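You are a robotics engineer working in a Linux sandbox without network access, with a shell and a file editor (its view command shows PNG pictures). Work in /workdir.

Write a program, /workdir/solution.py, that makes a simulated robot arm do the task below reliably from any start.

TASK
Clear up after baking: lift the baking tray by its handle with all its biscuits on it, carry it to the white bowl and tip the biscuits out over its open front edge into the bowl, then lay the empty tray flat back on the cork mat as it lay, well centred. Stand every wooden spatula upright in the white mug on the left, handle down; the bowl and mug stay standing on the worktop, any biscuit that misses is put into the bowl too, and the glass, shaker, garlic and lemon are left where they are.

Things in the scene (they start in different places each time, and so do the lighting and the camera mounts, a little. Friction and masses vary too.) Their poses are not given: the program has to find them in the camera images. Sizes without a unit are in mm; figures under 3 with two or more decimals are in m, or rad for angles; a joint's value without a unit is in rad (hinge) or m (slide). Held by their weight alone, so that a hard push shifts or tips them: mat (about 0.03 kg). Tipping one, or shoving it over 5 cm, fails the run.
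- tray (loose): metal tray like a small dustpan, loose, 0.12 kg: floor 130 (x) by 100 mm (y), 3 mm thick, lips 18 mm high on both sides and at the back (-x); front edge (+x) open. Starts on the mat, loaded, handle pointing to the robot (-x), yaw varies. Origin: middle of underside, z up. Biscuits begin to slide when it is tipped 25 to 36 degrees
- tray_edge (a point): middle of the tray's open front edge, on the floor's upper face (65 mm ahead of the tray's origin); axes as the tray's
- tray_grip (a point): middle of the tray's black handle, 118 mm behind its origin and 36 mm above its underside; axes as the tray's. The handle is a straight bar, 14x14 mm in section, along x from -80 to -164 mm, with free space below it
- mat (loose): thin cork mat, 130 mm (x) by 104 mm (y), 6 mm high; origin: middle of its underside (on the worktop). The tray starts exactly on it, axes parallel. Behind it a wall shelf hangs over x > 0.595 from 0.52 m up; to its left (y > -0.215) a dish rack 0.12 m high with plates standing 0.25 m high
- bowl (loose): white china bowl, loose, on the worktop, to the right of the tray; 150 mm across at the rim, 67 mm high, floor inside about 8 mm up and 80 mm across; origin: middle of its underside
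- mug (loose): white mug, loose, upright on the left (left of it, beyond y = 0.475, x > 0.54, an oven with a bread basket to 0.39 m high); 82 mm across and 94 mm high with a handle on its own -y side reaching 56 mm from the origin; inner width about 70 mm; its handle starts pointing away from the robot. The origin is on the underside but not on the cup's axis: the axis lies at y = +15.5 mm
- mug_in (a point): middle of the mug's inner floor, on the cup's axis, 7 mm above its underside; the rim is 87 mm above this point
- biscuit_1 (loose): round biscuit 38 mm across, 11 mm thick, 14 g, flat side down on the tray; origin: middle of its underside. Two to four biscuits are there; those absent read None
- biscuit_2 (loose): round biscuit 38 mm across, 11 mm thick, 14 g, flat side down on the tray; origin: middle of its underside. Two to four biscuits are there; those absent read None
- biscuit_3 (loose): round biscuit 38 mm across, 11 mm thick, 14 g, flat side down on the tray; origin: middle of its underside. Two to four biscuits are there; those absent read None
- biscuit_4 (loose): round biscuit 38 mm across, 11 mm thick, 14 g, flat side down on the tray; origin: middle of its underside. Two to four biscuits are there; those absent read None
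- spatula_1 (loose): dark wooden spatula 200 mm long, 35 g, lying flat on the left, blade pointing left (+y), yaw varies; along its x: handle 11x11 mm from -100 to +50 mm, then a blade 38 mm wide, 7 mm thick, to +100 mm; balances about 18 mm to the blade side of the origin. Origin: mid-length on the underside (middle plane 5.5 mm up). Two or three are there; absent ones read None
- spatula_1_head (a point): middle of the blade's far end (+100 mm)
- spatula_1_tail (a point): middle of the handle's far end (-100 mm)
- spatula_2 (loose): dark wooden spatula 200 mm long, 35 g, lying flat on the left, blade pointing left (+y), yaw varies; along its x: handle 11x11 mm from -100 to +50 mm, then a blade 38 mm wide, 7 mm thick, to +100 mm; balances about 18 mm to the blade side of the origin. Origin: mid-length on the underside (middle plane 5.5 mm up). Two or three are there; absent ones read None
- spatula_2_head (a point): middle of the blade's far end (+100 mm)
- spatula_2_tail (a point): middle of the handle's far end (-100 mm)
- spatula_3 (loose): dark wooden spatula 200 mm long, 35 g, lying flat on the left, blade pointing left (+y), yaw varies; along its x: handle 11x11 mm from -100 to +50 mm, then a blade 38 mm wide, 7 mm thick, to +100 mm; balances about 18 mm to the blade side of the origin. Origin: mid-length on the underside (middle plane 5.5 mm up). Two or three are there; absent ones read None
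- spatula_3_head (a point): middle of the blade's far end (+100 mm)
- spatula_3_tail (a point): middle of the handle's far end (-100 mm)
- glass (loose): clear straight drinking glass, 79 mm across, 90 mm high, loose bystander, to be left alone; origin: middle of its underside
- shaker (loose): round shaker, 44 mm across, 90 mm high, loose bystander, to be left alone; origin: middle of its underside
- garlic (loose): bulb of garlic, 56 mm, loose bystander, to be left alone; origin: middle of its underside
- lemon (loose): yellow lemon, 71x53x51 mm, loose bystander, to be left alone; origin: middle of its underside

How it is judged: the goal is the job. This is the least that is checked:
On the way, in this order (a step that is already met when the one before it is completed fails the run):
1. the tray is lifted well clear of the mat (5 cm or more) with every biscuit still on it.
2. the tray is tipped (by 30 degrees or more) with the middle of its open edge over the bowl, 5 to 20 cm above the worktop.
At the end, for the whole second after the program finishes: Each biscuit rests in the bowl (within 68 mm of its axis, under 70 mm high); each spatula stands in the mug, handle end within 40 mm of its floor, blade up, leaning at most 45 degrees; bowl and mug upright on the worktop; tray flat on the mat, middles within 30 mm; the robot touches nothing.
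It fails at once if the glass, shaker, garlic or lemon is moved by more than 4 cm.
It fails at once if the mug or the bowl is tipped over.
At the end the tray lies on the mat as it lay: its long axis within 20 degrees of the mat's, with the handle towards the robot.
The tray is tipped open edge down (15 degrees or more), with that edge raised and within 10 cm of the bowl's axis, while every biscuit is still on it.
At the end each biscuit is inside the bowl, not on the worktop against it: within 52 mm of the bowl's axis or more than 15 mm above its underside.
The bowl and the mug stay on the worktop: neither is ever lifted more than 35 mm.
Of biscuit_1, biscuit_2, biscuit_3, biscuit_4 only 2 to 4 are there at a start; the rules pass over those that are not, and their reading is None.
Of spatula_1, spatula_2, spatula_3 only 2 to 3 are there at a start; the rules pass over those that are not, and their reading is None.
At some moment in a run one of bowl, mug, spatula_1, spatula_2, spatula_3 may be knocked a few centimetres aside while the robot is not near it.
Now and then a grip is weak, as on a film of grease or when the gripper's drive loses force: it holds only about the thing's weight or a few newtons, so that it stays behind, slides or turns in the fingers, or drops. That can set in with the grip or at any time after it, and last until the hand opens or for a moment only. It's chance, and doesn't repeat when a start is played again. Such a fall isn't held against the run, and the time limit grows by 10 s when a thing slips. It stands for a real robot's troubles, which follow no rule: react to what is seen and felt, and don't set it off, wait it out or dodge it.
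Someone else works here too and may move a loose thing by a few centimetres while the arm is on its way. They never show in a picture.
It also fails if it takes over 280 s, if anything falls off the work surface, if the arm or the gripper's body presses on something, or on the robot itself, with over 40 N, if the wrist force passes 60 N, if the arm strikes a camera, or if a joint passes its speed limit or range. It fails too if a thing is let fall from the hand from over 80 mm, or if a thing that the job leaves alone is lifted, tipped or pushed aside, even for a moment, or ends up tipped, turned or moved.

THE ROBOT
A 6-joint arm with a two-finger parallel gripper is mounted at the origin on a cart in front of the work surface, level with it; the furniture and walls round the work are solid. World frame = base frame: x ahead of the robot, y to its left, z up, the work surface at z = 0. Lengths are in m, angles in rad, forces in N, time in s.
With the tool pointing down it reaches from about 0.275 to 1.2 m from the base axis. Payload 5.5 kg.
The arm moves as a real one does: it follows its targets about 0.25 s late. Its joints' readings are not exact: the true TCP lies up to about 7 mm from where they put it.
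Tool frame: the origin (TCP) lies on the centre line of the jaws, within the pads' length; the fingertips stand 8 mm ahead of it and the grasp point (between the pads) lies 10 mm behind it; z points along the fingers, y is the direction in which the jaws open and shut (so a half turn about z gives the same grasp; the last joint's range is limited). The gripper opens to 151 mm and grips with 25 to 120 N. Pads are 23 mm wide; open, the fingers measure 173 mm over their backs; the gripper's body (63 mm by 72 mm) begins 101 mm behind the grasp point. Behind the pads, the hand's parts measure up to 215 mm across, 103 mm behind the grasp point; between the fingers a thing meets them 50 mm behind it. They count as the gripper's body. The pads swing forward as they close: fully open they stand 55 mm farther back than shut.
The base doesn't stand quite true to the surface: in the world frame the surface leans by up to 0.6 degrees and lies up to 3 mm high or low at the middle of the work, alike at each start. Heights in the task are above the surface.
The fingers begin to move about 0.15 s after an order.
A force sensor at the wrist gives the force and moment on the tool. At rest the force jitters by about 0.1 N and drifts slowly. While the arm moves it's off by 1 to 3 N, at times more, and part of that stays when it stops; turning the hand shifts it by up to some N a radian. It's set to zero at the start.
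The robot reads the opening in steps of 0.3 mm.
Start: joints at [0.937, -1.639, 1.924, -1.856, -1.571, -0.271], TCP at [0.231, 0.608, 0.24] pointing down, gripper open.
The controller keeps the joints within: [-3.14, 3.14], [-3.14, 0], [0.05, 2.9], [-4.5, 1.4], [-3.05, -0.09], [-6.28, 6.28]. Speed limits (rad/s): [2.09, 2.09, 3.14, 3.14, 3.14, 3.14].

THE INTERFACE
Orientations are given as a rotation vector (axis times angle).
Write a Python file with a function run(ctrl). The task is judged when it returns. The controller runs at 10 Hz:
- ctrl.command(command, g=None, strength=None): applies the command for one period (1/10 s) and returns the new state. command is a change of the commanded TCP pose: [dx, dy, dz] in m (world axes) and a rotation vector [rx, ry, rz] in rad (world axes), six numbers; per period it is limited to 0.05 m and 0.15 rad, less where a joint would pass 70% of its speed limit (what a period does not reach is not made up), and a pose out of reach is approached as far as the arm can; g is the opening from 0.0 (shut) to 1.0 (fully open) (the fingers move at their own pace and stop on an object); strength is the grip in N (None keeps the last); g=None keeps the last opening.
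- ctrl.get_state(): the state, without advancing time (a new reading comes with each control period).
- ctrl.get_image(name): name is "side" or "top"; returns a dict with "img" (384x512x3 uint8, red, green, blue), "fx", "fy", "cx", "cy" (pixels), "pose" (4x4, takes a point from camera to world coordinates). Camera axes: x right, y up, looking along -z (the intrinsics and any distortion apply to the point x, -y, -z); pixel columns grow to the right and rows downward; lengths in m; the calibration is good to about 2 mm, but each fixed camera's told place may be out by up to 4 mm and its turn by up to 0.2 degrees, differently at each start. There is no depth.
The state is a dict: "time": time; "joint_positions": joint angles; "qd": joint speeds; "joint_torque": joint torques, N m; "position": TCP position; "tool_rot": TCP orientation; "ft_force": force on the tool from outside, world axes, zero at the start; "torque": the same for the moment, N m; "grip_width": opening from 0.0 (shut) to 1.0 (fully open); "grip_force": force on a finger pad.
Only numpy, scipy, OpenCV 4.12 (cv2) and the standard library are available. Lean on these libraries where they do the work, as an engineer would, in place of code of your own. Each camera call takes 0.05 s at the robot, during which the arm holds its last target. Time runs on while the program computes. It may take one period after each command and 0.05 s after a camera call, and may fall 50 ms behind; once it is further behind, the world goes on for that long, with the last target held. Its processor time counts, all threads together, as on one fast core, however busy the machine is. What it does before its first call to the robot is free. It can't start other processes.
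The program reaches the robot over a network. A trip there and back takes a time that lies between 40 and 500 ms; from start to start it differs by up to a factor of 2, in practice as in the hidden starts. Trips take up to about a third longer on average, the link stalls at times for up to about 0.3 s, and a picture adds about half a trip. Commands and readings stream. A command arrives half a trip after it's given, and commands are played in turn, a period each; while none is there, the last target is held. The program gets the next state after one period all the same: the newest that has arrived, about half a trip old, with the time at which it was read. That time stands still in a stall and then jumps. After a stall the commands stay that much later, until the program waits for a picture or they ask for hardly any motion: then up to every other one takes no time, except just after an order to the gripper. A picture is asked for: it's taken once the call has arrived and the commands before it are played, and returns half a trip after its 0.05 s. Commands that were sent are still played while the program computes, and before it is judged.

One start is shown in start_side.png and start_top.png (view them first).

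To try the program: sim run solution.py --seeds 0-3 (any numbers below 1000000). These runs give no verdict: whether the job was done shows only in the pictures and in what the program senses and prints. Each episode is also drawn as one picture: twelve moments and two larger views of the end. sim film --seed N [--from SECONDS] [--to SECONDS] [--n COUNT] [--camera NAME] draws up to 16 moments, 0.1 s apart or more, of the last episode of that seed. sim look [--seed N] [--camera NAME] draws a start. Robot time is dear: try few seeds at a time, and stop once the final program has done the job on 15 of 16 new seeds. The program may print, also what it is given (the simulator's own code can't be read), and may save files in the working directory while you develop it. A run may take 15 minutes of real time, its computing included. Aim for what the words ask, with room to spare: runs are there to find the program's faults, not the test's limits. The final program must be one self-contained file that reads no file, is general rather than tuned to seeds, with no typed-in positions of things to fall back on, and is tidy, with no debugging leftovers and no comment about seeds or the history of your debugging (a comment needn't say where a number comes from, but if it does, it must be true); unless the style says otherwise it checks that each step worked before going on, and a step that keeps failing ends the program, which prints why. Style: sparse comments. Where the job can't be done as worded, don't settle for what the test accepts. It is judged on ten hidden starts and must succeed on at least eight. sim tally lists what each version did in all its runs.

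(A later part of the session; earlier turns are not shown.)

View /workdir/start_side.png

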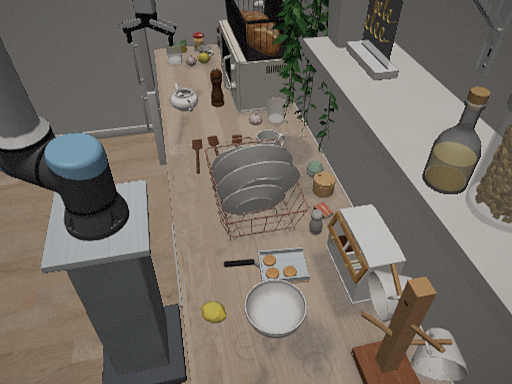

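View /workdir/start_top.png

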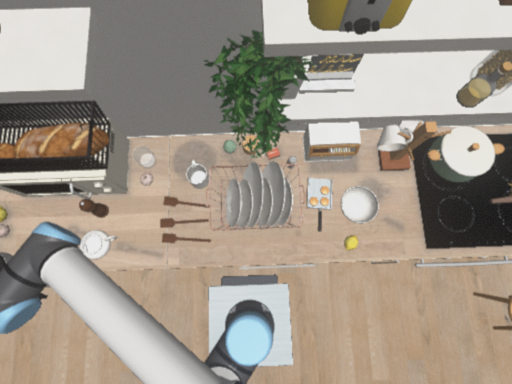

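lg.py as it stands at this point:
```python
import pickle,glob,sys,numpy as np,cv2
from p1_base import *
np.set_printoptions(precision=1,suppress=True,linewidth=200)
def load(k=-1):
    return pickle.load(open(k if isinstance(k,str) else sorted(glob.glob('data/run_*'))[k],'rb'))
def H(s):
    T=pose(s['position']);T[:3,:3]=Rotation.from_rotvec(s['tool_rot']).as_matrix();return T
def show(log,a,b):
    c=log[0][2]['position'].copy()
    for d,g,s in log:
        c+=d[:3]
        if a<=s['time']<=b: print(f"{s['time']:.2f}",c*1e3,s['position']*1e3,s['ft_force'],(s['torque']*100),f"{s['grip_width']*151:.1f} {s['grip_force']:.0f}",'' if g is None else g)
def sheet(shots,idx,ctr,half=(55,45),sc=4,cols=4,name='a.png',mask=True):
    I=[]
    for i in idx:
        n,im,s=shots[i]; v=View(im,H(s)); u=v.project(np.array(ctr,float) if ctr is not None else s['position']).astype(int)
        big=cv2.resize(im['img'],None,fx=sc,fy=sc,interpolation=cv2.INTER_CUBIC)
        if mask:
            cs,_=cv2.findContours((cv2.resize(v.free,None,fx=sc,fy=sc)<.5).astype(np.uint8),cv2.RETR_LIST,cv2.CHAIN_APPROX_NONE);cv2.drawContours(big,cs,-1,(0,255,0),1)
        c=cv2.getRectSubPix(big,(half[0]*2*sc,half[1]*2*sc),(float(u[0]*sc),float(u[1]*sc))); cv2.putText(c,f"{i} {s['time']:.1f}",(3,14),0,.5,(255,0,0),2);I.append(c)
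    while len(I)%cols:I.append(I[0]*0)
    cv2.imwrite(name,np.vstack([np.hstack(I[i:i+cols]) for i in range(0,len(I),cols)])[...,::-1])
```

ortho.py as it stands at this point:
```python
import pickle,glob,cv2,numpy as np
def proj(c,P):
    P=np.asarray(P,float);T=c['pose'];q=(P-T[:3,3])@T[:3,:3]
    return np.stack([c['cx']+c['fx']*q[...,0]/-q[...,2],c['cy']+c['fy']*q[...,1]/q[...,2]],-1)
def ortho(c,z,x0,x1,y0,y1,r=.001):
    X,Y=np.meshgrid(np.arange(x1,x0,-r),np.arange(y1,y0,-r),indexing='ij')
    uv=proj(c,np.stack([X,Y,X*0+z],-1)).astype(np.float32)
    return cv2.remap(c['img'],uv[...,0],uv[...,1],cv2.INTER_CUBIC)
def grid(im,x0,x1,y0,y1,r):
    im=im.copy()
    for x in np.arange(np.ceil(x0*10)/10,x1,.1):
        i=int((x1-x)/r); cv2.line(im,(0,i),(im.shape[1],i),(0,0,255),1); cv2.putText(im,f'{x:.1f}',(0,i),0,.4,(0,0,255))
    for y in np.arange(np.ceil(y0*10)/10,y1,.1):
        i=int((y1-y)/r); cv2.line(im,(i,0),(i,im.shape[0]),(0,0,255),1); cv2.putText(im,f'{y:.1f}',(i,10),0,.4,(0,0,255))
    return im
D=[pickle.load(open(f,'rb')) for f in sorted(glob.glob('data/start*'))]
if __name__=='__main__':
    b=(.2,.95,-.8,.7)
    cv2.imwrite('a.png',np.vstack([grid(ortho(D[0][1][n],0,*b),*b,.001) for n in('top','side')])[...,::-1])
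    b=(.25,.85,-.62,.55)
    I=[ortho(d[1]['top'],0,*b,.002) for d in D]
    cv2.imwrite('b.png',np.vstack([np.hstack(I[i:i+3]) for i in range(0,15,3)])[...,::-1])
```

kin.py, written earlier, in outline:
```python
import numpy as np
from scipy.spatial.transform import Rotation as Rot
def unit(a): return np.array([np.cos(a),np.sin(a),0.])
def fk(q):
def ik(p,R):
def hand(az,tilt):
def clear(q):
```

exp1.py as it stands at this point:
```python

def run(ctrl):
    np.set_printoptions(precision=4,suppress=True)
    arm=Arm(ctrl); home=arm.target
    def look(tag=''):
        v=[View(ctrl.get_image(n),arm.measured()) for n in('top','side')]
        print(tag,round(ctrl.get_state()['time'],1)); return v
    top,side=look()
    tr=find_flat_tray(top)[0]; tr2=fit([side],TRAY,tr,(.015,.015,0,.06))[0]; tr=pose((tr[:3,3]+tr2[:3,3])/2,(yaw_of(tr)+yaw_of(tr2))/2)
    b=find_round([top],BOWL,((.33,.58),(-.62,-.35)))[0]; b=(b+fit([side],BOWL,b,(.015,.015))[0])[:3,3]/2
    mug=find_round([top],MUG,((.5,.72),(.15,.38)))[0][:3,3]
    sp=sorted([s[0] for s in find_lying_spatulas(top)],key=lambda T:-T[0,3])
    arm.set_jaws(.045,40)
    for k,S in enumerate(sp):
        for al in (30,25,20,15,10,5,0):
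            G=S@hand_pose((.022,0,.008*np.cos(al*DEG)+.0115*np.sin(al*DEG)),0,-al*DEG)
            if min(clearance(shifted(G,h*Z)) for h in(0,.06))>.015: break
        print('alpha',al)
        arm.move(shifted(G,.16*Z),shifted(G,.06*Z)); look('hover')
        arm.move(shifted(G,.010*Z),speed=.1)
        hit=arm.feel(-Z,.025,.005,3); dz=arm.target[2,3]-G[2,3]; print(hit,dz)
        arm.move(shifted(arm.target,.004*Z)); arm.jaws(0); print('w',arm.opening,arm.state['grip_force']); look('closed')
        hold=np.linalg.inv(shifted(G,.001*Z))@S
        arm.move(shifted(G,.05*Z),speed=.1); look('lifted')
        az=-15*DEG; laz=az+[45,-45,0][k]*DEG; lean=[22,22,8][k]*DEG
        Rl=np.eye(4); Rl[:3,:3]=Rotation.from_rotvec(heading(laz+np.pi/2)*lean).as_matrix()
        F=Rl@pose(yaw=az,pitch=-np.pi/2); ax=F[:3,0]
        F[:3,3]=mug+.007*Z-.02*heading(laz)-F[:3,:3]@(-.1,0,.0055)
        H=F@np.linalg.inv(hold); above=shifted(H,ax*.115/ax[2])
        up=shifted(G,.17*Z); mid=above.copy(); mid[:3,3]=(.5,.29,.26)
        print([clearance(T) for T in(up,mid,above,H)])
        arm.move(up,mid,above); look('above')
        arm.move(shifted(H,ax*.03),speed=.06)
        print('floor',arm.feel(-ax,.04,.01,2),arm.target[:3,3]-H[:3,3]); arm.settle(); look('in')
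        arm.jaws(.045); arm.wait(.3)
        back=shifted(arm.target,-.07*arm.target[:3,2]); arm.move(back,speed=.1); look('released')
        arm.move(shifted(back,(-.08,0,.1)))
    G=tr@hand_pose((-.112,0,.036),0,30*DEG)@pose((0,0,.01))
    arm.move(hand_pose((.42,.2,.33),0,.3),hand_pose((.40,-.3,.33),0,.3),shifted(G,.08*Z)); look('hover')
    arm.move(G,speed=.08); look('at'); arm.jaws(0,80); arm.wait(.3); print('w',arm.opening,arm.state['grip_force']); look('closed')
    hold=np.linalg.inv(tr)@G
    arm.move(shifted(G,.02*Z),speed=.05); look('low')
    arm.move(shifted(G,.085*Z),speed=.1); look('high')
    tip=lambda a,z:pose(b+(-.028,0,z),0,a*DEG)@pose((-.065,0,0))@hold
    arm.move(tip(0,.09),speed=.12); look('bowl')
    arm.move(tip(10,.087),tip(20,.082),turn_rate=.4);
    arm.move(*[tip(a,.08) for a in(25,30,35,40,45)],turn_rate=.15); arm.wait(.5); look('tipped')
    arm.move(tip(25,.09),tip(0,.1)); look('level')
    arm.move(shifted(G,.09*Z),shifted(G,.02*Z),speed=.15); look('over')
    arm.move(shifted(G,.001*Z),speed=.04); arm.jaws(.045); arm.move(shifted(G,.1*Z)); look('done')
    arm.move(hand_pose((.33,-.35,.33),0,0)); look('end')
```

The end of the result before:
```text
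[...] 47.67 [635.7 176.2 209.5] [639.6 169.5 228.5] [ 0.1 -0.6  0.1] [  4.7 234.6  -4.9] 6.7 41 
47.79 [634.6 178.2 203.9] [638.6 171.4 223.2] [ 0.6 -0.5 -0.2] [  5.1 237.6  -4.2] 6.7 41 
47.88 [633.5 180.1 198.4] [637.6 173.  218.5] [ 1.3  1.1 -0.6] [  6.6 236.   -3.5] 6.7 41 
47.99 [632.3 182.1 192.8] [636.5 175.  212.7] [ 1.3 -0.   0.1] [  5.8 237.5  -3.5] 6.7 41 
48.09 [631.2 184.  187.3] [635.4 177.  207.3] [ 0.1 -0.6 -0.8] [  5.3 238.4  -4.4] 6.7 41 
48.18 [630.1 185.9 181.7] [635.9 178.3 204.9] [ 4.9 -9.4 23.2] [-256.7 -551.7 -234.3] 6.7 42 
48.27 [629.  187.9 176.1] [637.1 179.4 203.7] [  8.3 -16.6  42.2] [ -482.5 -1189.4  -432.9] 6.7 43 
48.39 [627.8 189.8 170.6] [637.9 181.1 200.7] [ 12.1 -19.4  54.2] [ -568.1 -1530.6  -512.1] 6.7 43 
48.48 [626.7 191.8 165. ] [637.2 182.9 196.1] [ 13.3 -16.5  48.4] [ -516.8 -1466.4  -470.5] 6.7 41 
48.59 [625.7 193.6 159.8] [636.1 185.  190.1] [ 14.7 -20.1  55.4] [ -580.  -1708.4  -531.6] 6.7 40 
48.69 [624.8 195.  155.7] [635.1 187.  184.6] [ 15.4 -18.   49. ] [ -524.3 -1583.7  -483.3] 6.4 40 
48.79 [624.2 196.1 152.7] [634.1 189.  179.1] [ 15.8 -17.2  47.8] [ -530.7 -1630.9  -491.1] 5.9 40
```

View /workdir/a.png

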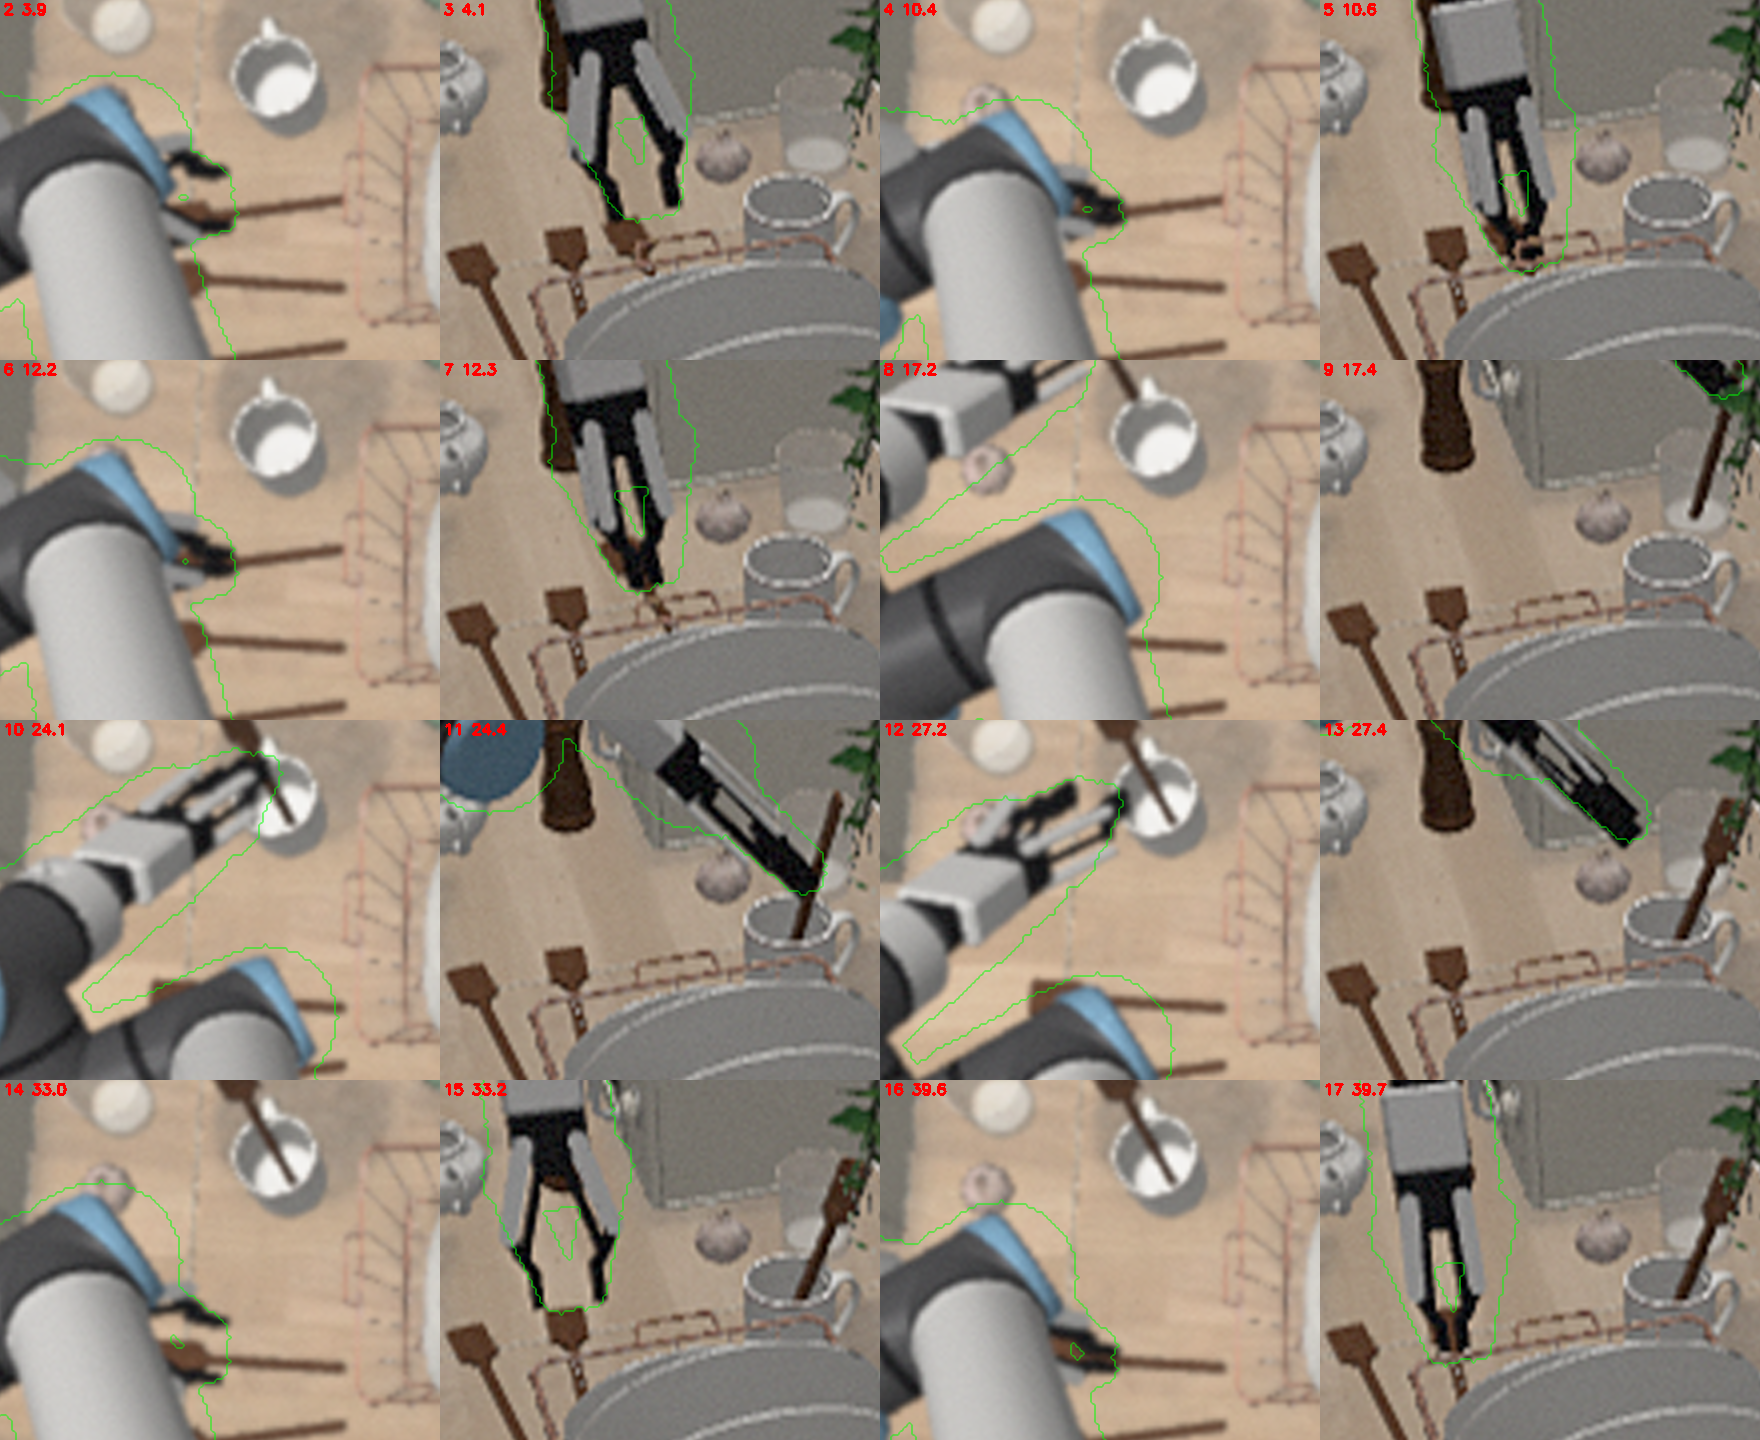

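```bash
cd /workdir; sed -i 's/for k,S in enumerate(sp):/for k,S in enumerate([]):/' exp1.py; cat p1_base.py exp1.py rec.py > dev.py; time sim run dev.py --seeds 1,3; python3 -c "
from lg import *
log,sh=load(-2);print(len(sh));show(log,9.5,17)
sheet(sh,range(2,22),(.44,-.38,.06),half=(72,56),sc=3)"
```

View /workdir/a.png

```text
seed 1: ran (37.13 s, 0.14 s of it while the program computed)
  peaks (forces smoothed over 0.04 s; joint_speed as a share of its limit): {'wrist_N': 6.27, 'joint_speed': 0.44}
  printed:
     0.3
    hover 6.7
    at 9.1
    w 0.01089543103448276 79.6838341820694
    closed 10.5
    low 12.1
    high 14.1
    bowl 17.4
    tipped 23.9
    level 26.3
    over 29.8
    done 33.4
    end 35.8
    data/run_1799220429997.pkl
seed 3: ran (37.44 s, 0.19 s of it while the program computed)
  peaks (forces smoothed over 0.04 s; joint_speed as a share of its limit): {'wrist_N': 8.38, 'joint_speed': 0.44}; upsets: ['bowl was moved 25 mm at 5.3 s', 'spatula_3 knocked at 29.9 s']
  printed:
     0.3
    hover 6.9
    at 9.3
    w 0.01089543103448276 79.67587133526933
    closed 10.8
    low 12.5
    high 14.5
    bowl 17.8
    tipped 24.3
    level 26.7
    over 29.9
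    done 33.7
    end 36.1
    data/run_1799220417670.pkl
seed 1 drawn, picture: /workdir/pics/film_37_1.png
seed 3 drawn, picture: /workdir/pics/film_37_3.png
2 run
24
9.57 [ 360.7 -314.7   33.3] [ 360.7 -314.7   33.3] [-0.1  0.  -0.5] [ -7.2 160.5  -0.9] 39.9 0 
9.65 [ 360.7 -314.7   33.3] [ 360.7 -314.7   33.4] [-0.1 -0.1 -0.6] [ -7.3 161.7  -2. ] 27.9 0 
9.76 [ 360.7 -314.7   33.3] [ 360.6 -314.8   33.4] [-7.8  0.4  7.2] [ -0.7 228.2   4.8] 11.7 59 
9.86 [ 360.7 -314.7   33.3] [ 360.6 -315.    33.6] [-4.6  2.3  6.4] [ 58.4 155.4  40. ] 10.9 80 
9.97 [ 360.7 -314.7   33.3] [ 360.6 -315.    33.6] [-4.5  2.4  6.3] [ 57.7 155.3  38.6] 10.9 80 
10.07 [ 360.7 -314.7   33.3] [ 360.6 -315.    33.6] [-4.3  2.3  6.4] [ 57.2 156.3  38.6] 10.9 80 
10.18 [ 360.7 -314.7   33.3] [ 360.7 -315.    33.6] [-4.4  2.3  6.4] [ 56.8 155.6  39.3] 10.9 80 
10.28 [ 360.7 -314.7   33.3] [ 360.6 -315.    33.6] [-4.3  2.3  6.3] [ 56.5 156.4  38.6] 10.9 80 
10.38 [ 360.7 -314.7   33.3] [ 360.6 -315.    33.6] [-4.4  2.2  6.4] [ 56.7 154.8  38.3] 10.9 80 
10.93 [ 360.7 -314.7   34.3] [ 360.7 -315.    33.6] [-4.5  2.3  6.4] [ 56.3 156.2  38.3] 10.9 80 
11.03 [ 360.7 -314.7   36.3] [ 360.7 -315.    33.6] [-3.7  1.9  5.6] [ 42.7 145.6  31. ] 10.9 80 
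11.08 [ 360.7 -314.7   39.3] [ 360.7 -315.    33.8] [-0.8  0.3  2.4] [-13.4 118.8  -2.5] 10.9 80 
11.21 [ 360.7 -314.7   43.3] [ 360.6 -314.7   34.4] [ 0.2 -0.  -1.7] [-14.6 187.2  -7.3] 10.9 80 
11.32 [ 360.7 -314.7   47.3] [ 360.6 -314.5   35.8] [-0.7 -0.2 -2.6] [ -7.9 204.7  -1.6] 10.9 80 
11.42 [ 360.7 -314.7   50.3] [ 360.6 -314.5   38.3] [ 0.  -0.3 -2.2] [ -7.4 203.4  -1.2] 10.9 80 
11.53 [ 360.7 -314.7   52.3] [ 360.6 -314.6   41.7] [-0.5 -0.  -2.1] [ -7.7 203.   -1.1] 10.9 80 
11.62 [ 360.7 -314.7   53.3] [ 360.6 -314.6   44.8] [ 0.1 -0.1 -2.1] [ -6.8 199.7  -1.6] 10.9 80 
11.72 [ 360.7 -314.7   53.3] [ 360.6 -314.6   48. ] [-0.2 -0.  -2.1] [ -7.5 200.6  -2.4] 10.9 80 
11.79 [ 360.7 -314.7   53.3] [ 360.6 -314.6   49.6] [-0.7 -0.3 -2.1] [ -8.2 200.1  -2.1] 10.9 80 
11.93 [ 360.7 -314.7   53.3] [ 360.6 -314.6   51.7] [ 0.2 -0.1 -2. ] [ -7.8 200.2  -1.9] 10.9 80 
12.02 [ 360.7 -314.7   53.3] [ 360.6 -314.6   52.4] [ 0.  -0.3 -2.2] [ -7.6 201.8  -1.9] 10.9 80 
12.55 [ 360.7 -314.7   55.3] [ 360.6 -314.6   53.2] [-0.1 -0.4 -2.2] [ -6.4 201.8  -1.5] 10.9 80 
12.65 [ 360.7 -314.7   59.3] [ 360.6 -314.5   53.2] [-0.  -0.3 -2.3] [ -7.8 203.1  -1.6] 10.9 80 
12.76 [ 360.7 -314.7   65.3] [ 360.6 -314.5   53.7] [-0.2 -0.4 -2.4] [ -8.6 203.7  -2.8] 10.9 80 
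12.87 [ 360.7 -314.7   73.3] [ 360.6 -314.5   55.3] [-0.3 -0.1 -2.4] [ -8.  203.8  -2. ] 10.9 80 
12.96 [ 360.7 -314.7   83.3] [ 360.6 -314.5   57.9] [ 0.6 -0.2 -2.5] [ -7.7 204.9  -2.1] 10.9 80 
13.07 [ 360.7 -314.7   93.3] [ 360.6 -314.6   63.4] [-0.1 -0.9 -2.1] [ -7.5 205.1  -1.9] 10.9 80 
13.17 [ 360.7 -314.7  102.3] [ 360.6 -314.6   69.5] [-0.2 -0.1 -2.5] [ -7.6 203.7  -2.3] 10.9 80 
13.28 [ 360.7 -314.7  109.3] [ 360.6 -314.7   78.4] [-0.4 -1.8 -2.4] [ -8.2 203.   -2.4] 10.9 80 
13.37 [ 360.7 -314.7  114.3] [ 360.6 -314.8   86.5] [ 0.5 -1.  -0.7] [ -7.9 201.7  -1.7] 10.9 80 
13.47 [ 360.7 -314.7  117.3] [ 360.6 -314.9   95.9] [ 0.7 -0.4 -1.6] [ -7.4 198.7  -2.2] 10.9 80 
13.57 [ 360.7 -314.7  118.3] [ 360.6 -314.9  103.3] [-0.5 -0.4 -3.3] [ -7.8 198.4  -2.3] 10.9 80 
13.68 [ 360.7 -314.7  118.3] [ 360.6 -314.9  109.2] [-0.2 -0.4 -1.7] [ -8.  197.6  -2.2] 10.9 80 
13.77 [ 360.7 -314.7  118.3] [ 360.6 -314.8  113. ] [-1.  -1.  -0.9] [ -7.3 197.1  -1.8] 10.9 80 
13.88 [ 360.7 -314.7  118.3] [ 360.6 -314.7  115.8] [-0.4 -0.8 -1.8] [ -7.8 199.6  -1.6] 10.9 80 
13.97 [ 360.7 -314.7  118.3] [ 360.6 -314.6  116.9] [-0.2 -0.2 -1.9] [ -7.1 199.8  -1.1] 10.9 80 
14.07 [ 360.7 -314.7  118.3] [ 360.6 -314.6  117.6] [-0.6 -0.  -1.7] [ -6.8 201.4  -1.4] 10.9 80 
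14.60 [ 359.1 -316.5  118.3] [ 360.6 -314.6  118.2] [-0.3 -0.1 -2.1] [ -8.4 201.6  -1.7] 10.9 80 
14.72 [ 356.1 -320.2  118.3] [ 360.6 -314.6  118.2] [-0.3  0.2 -1.9] [ -5.4 199.5  -0.3] 10.9 80 
14.82 [ 351.5 -325.7  118.3] [ 360.2 -315.1  118.2] [-0.2 -0.  -1.9] [ -3.7 198.9   0.6] 10.9 80 
14.89 [ 345.3 -333.1  118.2] [ 359.3 -316.1  118.2] [-0.2 -0.2 -1.8] [ -5.6 200.2  -0.2] 10.9 80 
14.93 [ 337.6 -342.3  118.1] [ 358.6 -316.9  118.2] [-0.4 -0.2 -1.8] [ -3.2 198.3   0.8] 10.9 80 
14.93 [ 330.  -351.6  118.1] [ 358.6 -316.9  118.2] [-0.4 -0.2 -1.8] [ -3.2 198.3   0.8] 10.9 80 
15.22 [ 322.3 -360.8  118. ] [ 349.9 -327.6  118.2] [-0.7 -0.6 -1.4] [-13.6 205.4  -5.5] 10.9 80 
15.29 [ 314.6 -370.   118. ] [ 348.  -329.9  118.1] [-0.4 -0.4 -1.6] [ -2.5 197.5   0.4] 10.9 80 
15.39 [ 306.9 -379.2  117.9] [ 344.6 -333.9  118. ] [ 1.2  0.9 -2.1] [  0.6 195.3   3. ] 10.9 80 
15.50 [ 299.2 -388.4  117.8] [ 339.  -340.8  118. ] [ 1.1  0.4 -1.7] [ -2.1 197.1   0.6] 10.9 80 
15.62 [ 291.6 -397.7  117.8] [ 331.4 -350.   118. ] [ 0.9  0.8 -1.6] [ -4.6 198.5  -0.2] 10.9 80 
15.71 [ 283.9 -406.9  117.7] [ 324.9 -357.8  118. ] [ 1.5 -0.3 -1.9] [ -5.8 200.8  -1. ] 10.9 80 
15.82 [ 276.2 -416.1  117.7] [ 316.9 -367.5  118. ] [-0.7 -0.4 -2.3] [ -5.9 200.7  -2. ] 10.9 80 
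15.92 [ 268.5 -425.3  117.6] [ 309.4 -376.6  117.9] [-0.2 -0.5 -2.5] [ -5.9 201.6  -0.7] 10.9 80 
16.00 [ 260.8 -434.6  117.5] [ 303.  -384.2  117.9] [ 0.9 -0.6 -2.4] [ -5.4 201.8  -1.6] 10.9 80 
16.08 [ 253.2 -443.8  117.5] [ 296.7 -391.9  117.8] [-0.7  0.1 -4. ] [ -5.8 202.5  -1.7] 10.9 80 
16.22 [ 246.4 -451.9  117.4] [ 286.4 -404.1  117.8] [ 1.3 -0.6 -0.9] [ -5.  200.5  -1.7] 10.9 80 
16.32 [ 241.2 -458.2  117.4] [ 278.8 -413.3  117.7] [ 0.2 -1.  -1.8] [ -4.5 202.3  -1.4] 10.9 80 
16.42 [ 237.5 -462.6  117.3] [ 271.1 -422.6  117.7] [-2.1 -0.9 -1.2] [ -4.4 201.5  -2. ] 10.9 80 
16.51 [ 235.3 -465.2  117.3] [ 264.1 -431.   117.6] [-1.4 -0.7 -1.4] [ -5.5 202.1  -2.7] 10.9 80 
16.62 [ 234.7 -466.   117.3] [ 256.1 -440.5  117.6] [-0.4  0.1 -1.2] [ -7.5 204.   -3.2] 10.9 80 
16.72 [ 234.7 -466.   117.3] [ 249.6 -448.3  117.5] [ 0.1 -1.5 -1. ] [ -9.  205.7  -5. ] 10.9 80 
16.82 [ 234.7 -466.   117.3] [ 244.2 -454.7  117.4] [-0.2 -0.7 -2.3] [ -8.8 206.8  -4.8] 10.9 80 
16.90 [ 234.7 -466.   117.3] [ 240.7 -458.8  117.4] [-0.7  0.3 -2.1] [ -8.5 206.4  -4.8] 10.9 80 

real	1m56.701s
user	0m0.041s
sys	0m0.004s
```

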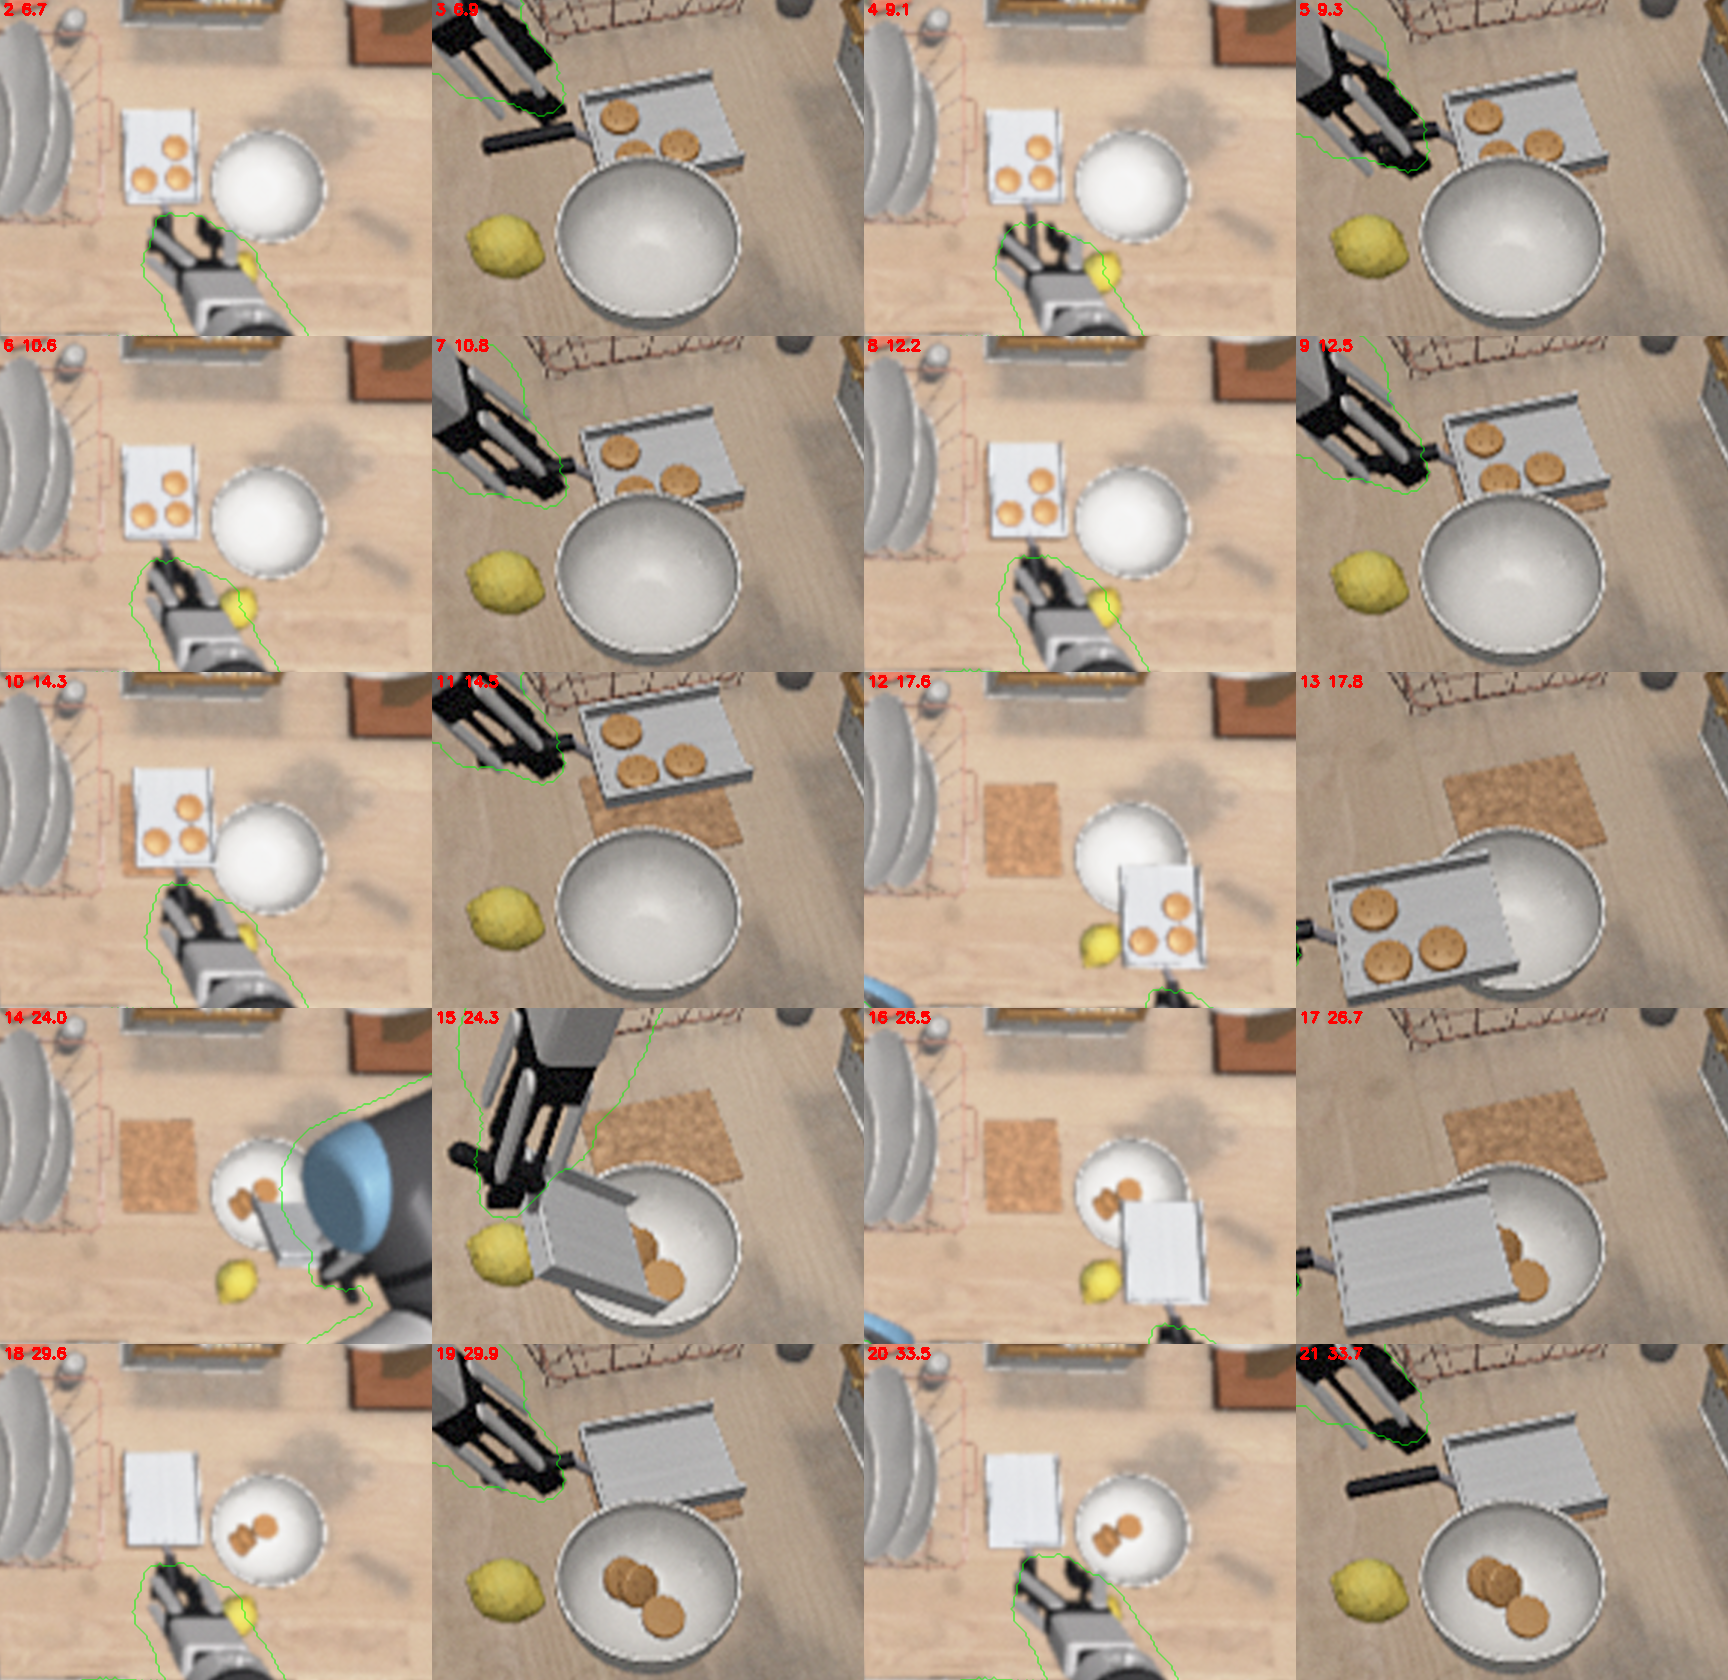

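```bash
cd /workdir; cat > t2.py <<'E'
from lg import *
from ortho import D
import kin
np.set_printoptions(precision=2,suppress=True,linewidth=200)
for tilt in (10,15,20,25):
  for yaw in (-60,-50,-40):
    o=[]
    for b in((.41,-.44),(.47,-.49)):
      for a in(0,48):
        T=pose((*b,0),yaw*DEG)@pose((-.028,0,.088),0,a*DEG)@pose((-.065,0,0))@hand_pose((-.11,0,.036),0,tilt*DEG)@pose((0,0,.01))
        q=joints_for(T);o.append((round(q[2],2),kin.clear(q)))
    print(tilt,yaw,o)
rows=[]
for k in(-1,-2):
    log,sh=load(k)
    for i in(12,13,16,17):
        v=View(sh[i][1],H(sh[i][2])); R=((.25,.68),(-.6,-.18))
        rows.append(np.vstack([np.clip(128+v.plan(f,R,.01)[0][::-1,::-1]*g,0,255) for f,g in((v.light,128),(v.cool,160),(v.green,600))]))
cv2.imwrite('a.png',np.hstack(rows).astype(np.uint8))
log,sh=load(0)
rows=[]
for i in(8,9,12,13,20,21):
    v=View(sh[i][1],H(sh[i][2]));u=tuple(map(float,v.project(np.array((.61,.23,.16)))))
    rows.append(np.vstack([cv2.resize(cv2.getRectSubPix(f,(90,90),u),None,fx=3,fy=3,interpolation=cv2.INTER_CUBIC) for f in [sh[i][1]['img'][...,::-1].copy()]+[cv2.cvtColor(np.clip(128+f*g,0,255).astype(np.uint8),cv2.COLOR_GRAY2BGR) for f,g in((v.dark,70),(v.cool,160),(v.brown,200))]]))
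cv2.imwrite('b.png',np.hstack(rows))
E
python3 t2.py
```

View /workdir/a.png

View /workdir/b.png

```text
10 -60 [(np.float64(2.55), {'rack': 78, 'plates': 49}), (np.float64(1.79), {'shelf': 76}), (np.float64(2.46), {'plates': 80}), (np.float64(1.65), {'shelf': 16})]
10 -50 [(np.float64(2.56), {'plates': 85}), (np.float64(1.79), {'shelf': 59}), (np.float64(2.47), {}), (np.float64(1.64), {'shelf': 0})]
10 -40 [(np.float64(2.55), {}), (np.float64(1.8), {'shelf': 44}), (np.float64(2.47), {}), (np.float64(1.65), {'shelf': -15})]
15 -60 [(np.float64(2.61), {'rack': 76, 'plates': 46}), (np.float64(1.84), {'shelf': 89}), (np.float64(2.52), {'rack': 86, 'plates': 71}), (np.float64(1.69), {'shelf': 29})]
15 -50 [(np.float64(2.61), {'plates': 85}), (np.float64(1.83), {'shelf': 76}), (np.float64(2.53), {}), (np.float64(1.69), {'shelf': 16})]
15 -40 [(np.float64(2.6), {}), (np.float64(1.84), {'shelf': 65}), (np.float64(2.52), {}), (np.float64(1.7), {'shelf': 5})]
20 -60 [(np.float64(2.66), {'rack': 75, 'plates': 44}), (np.float64(1.88), {}), (np.float64(2.58), {'rack': 80, 'plates': 62}), (np.float64(1.75), {'shelf': 43})]
20 -50 [(np.float64(2.67), {'plates': 86}), (np.float64(1.88), {}), (np.float64(2.59), {}), (np.float64(1.75), {'shelf': 34})]
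20 -40 [(np.float64(2.65), {}), (np.float64(1.89), {'shelf': 87}), (np.float64(2.58), {}), (np.float64(1.75), {'shelf': 27})]
25 -60 [(np.float64(2.72), {'rack': 73, 'plates': 44}), (np.float64(1.93), {}), (np.float64(2.64), {'rack': 74, 'plates': 53}), (np.float64(1.8), {'shelf': 58})]
25 -50 [(np.float64(2.72), {'plates': 87}), (np.float64(1.93), {}), (np.float64(2.66), {'rack': 86, 'plates': 86}), (np.float64(1.8), {'shelf': 53})]
25 -40 [(np.float64(2.69), {}), (np.float64(1.93), {}), (np.float64(2.64), {}), (np.float64(1.8), {'shelf': 49})]
```

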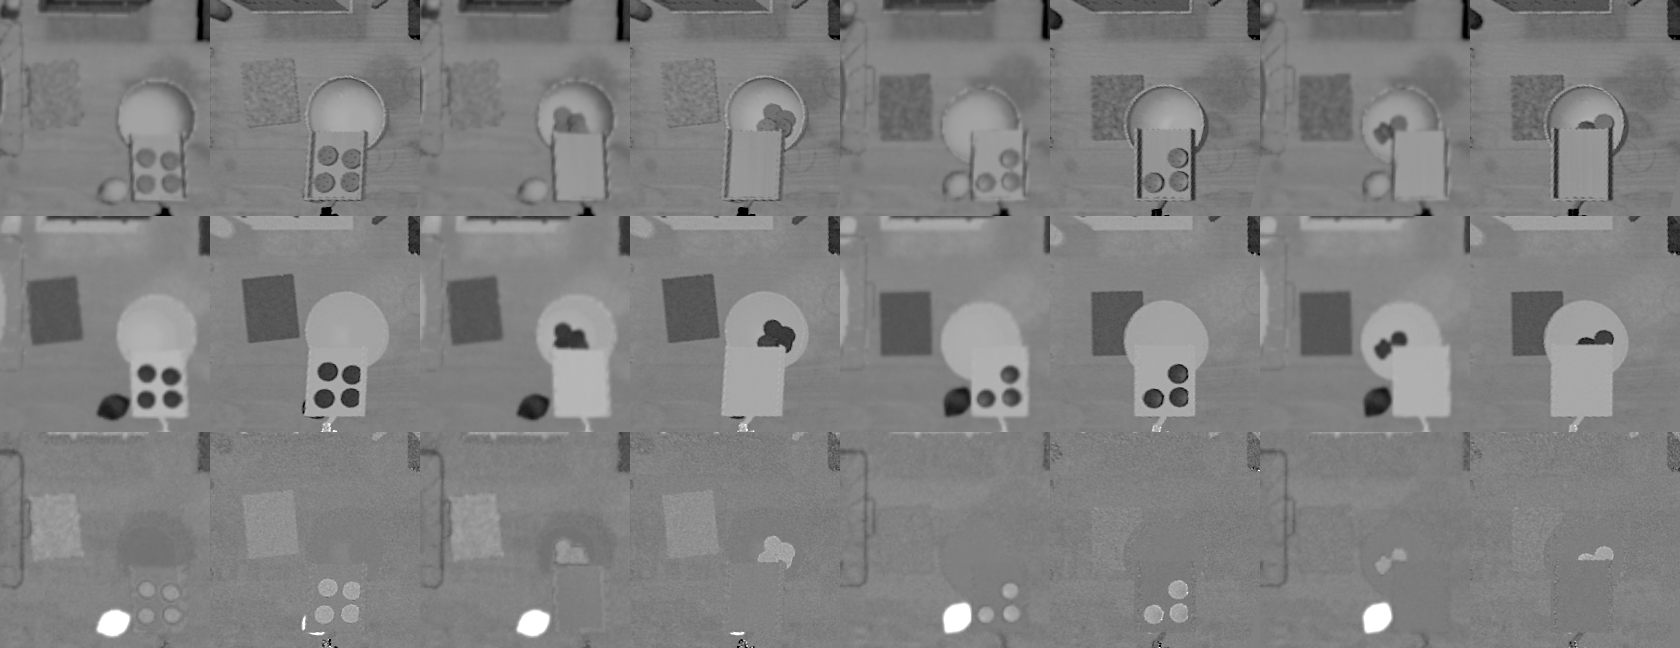

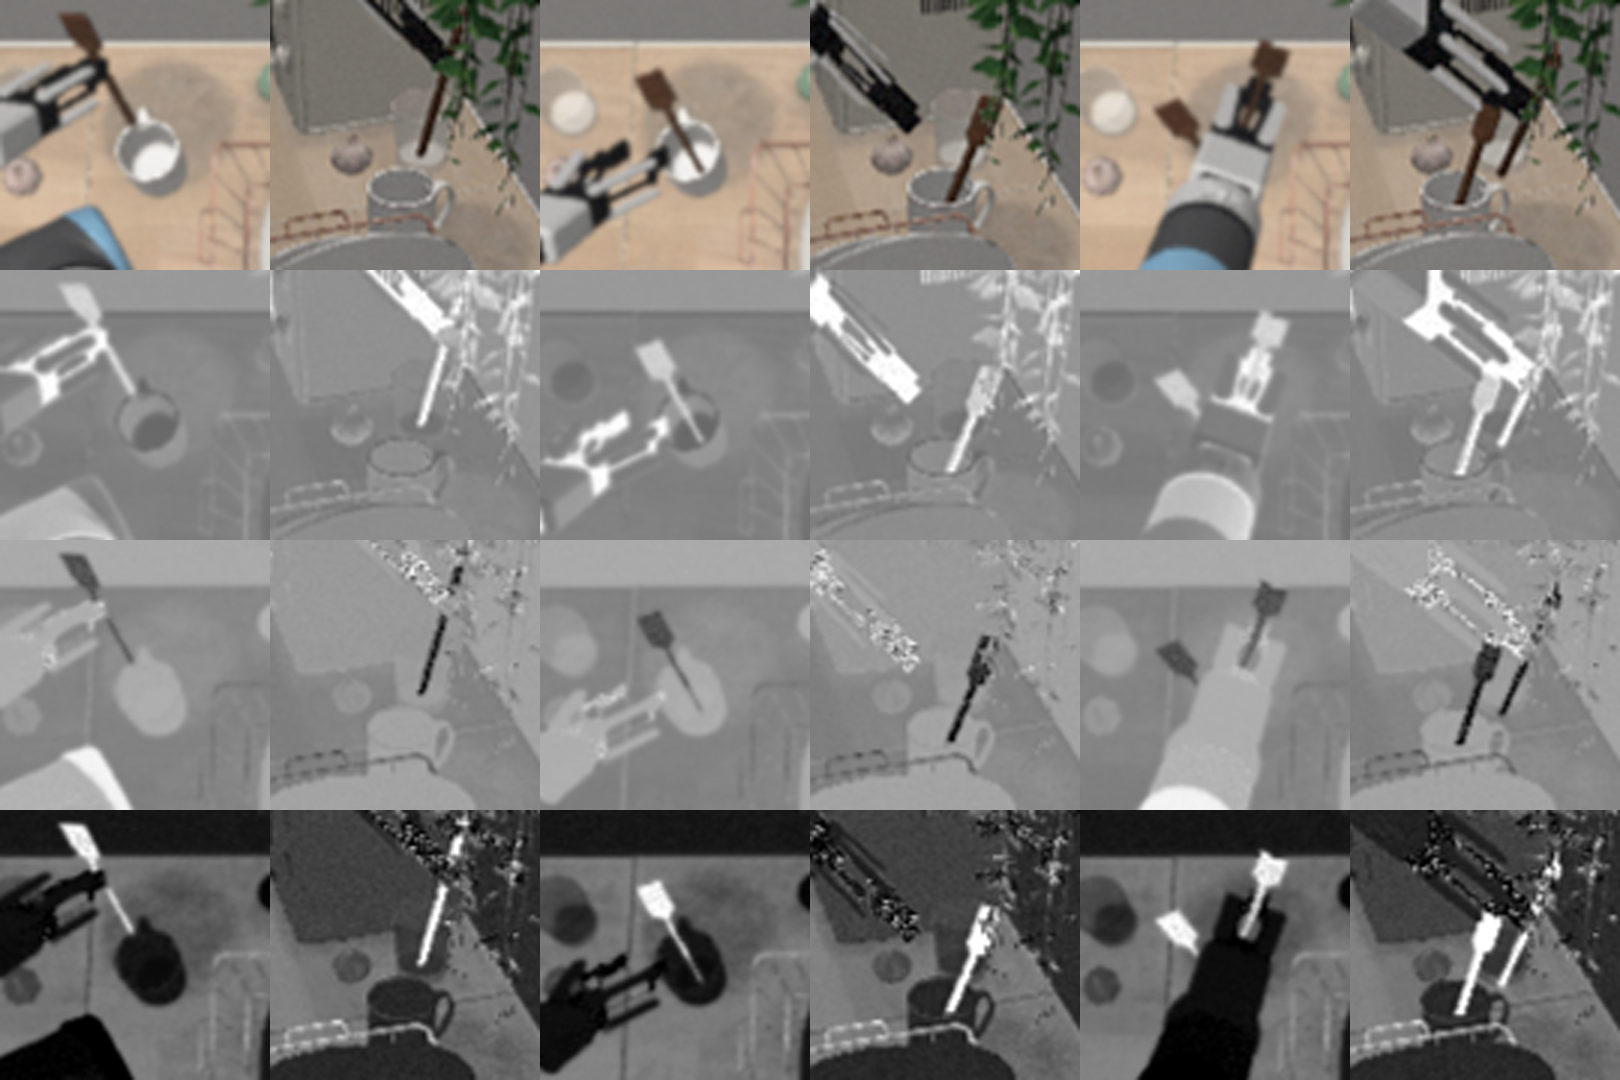

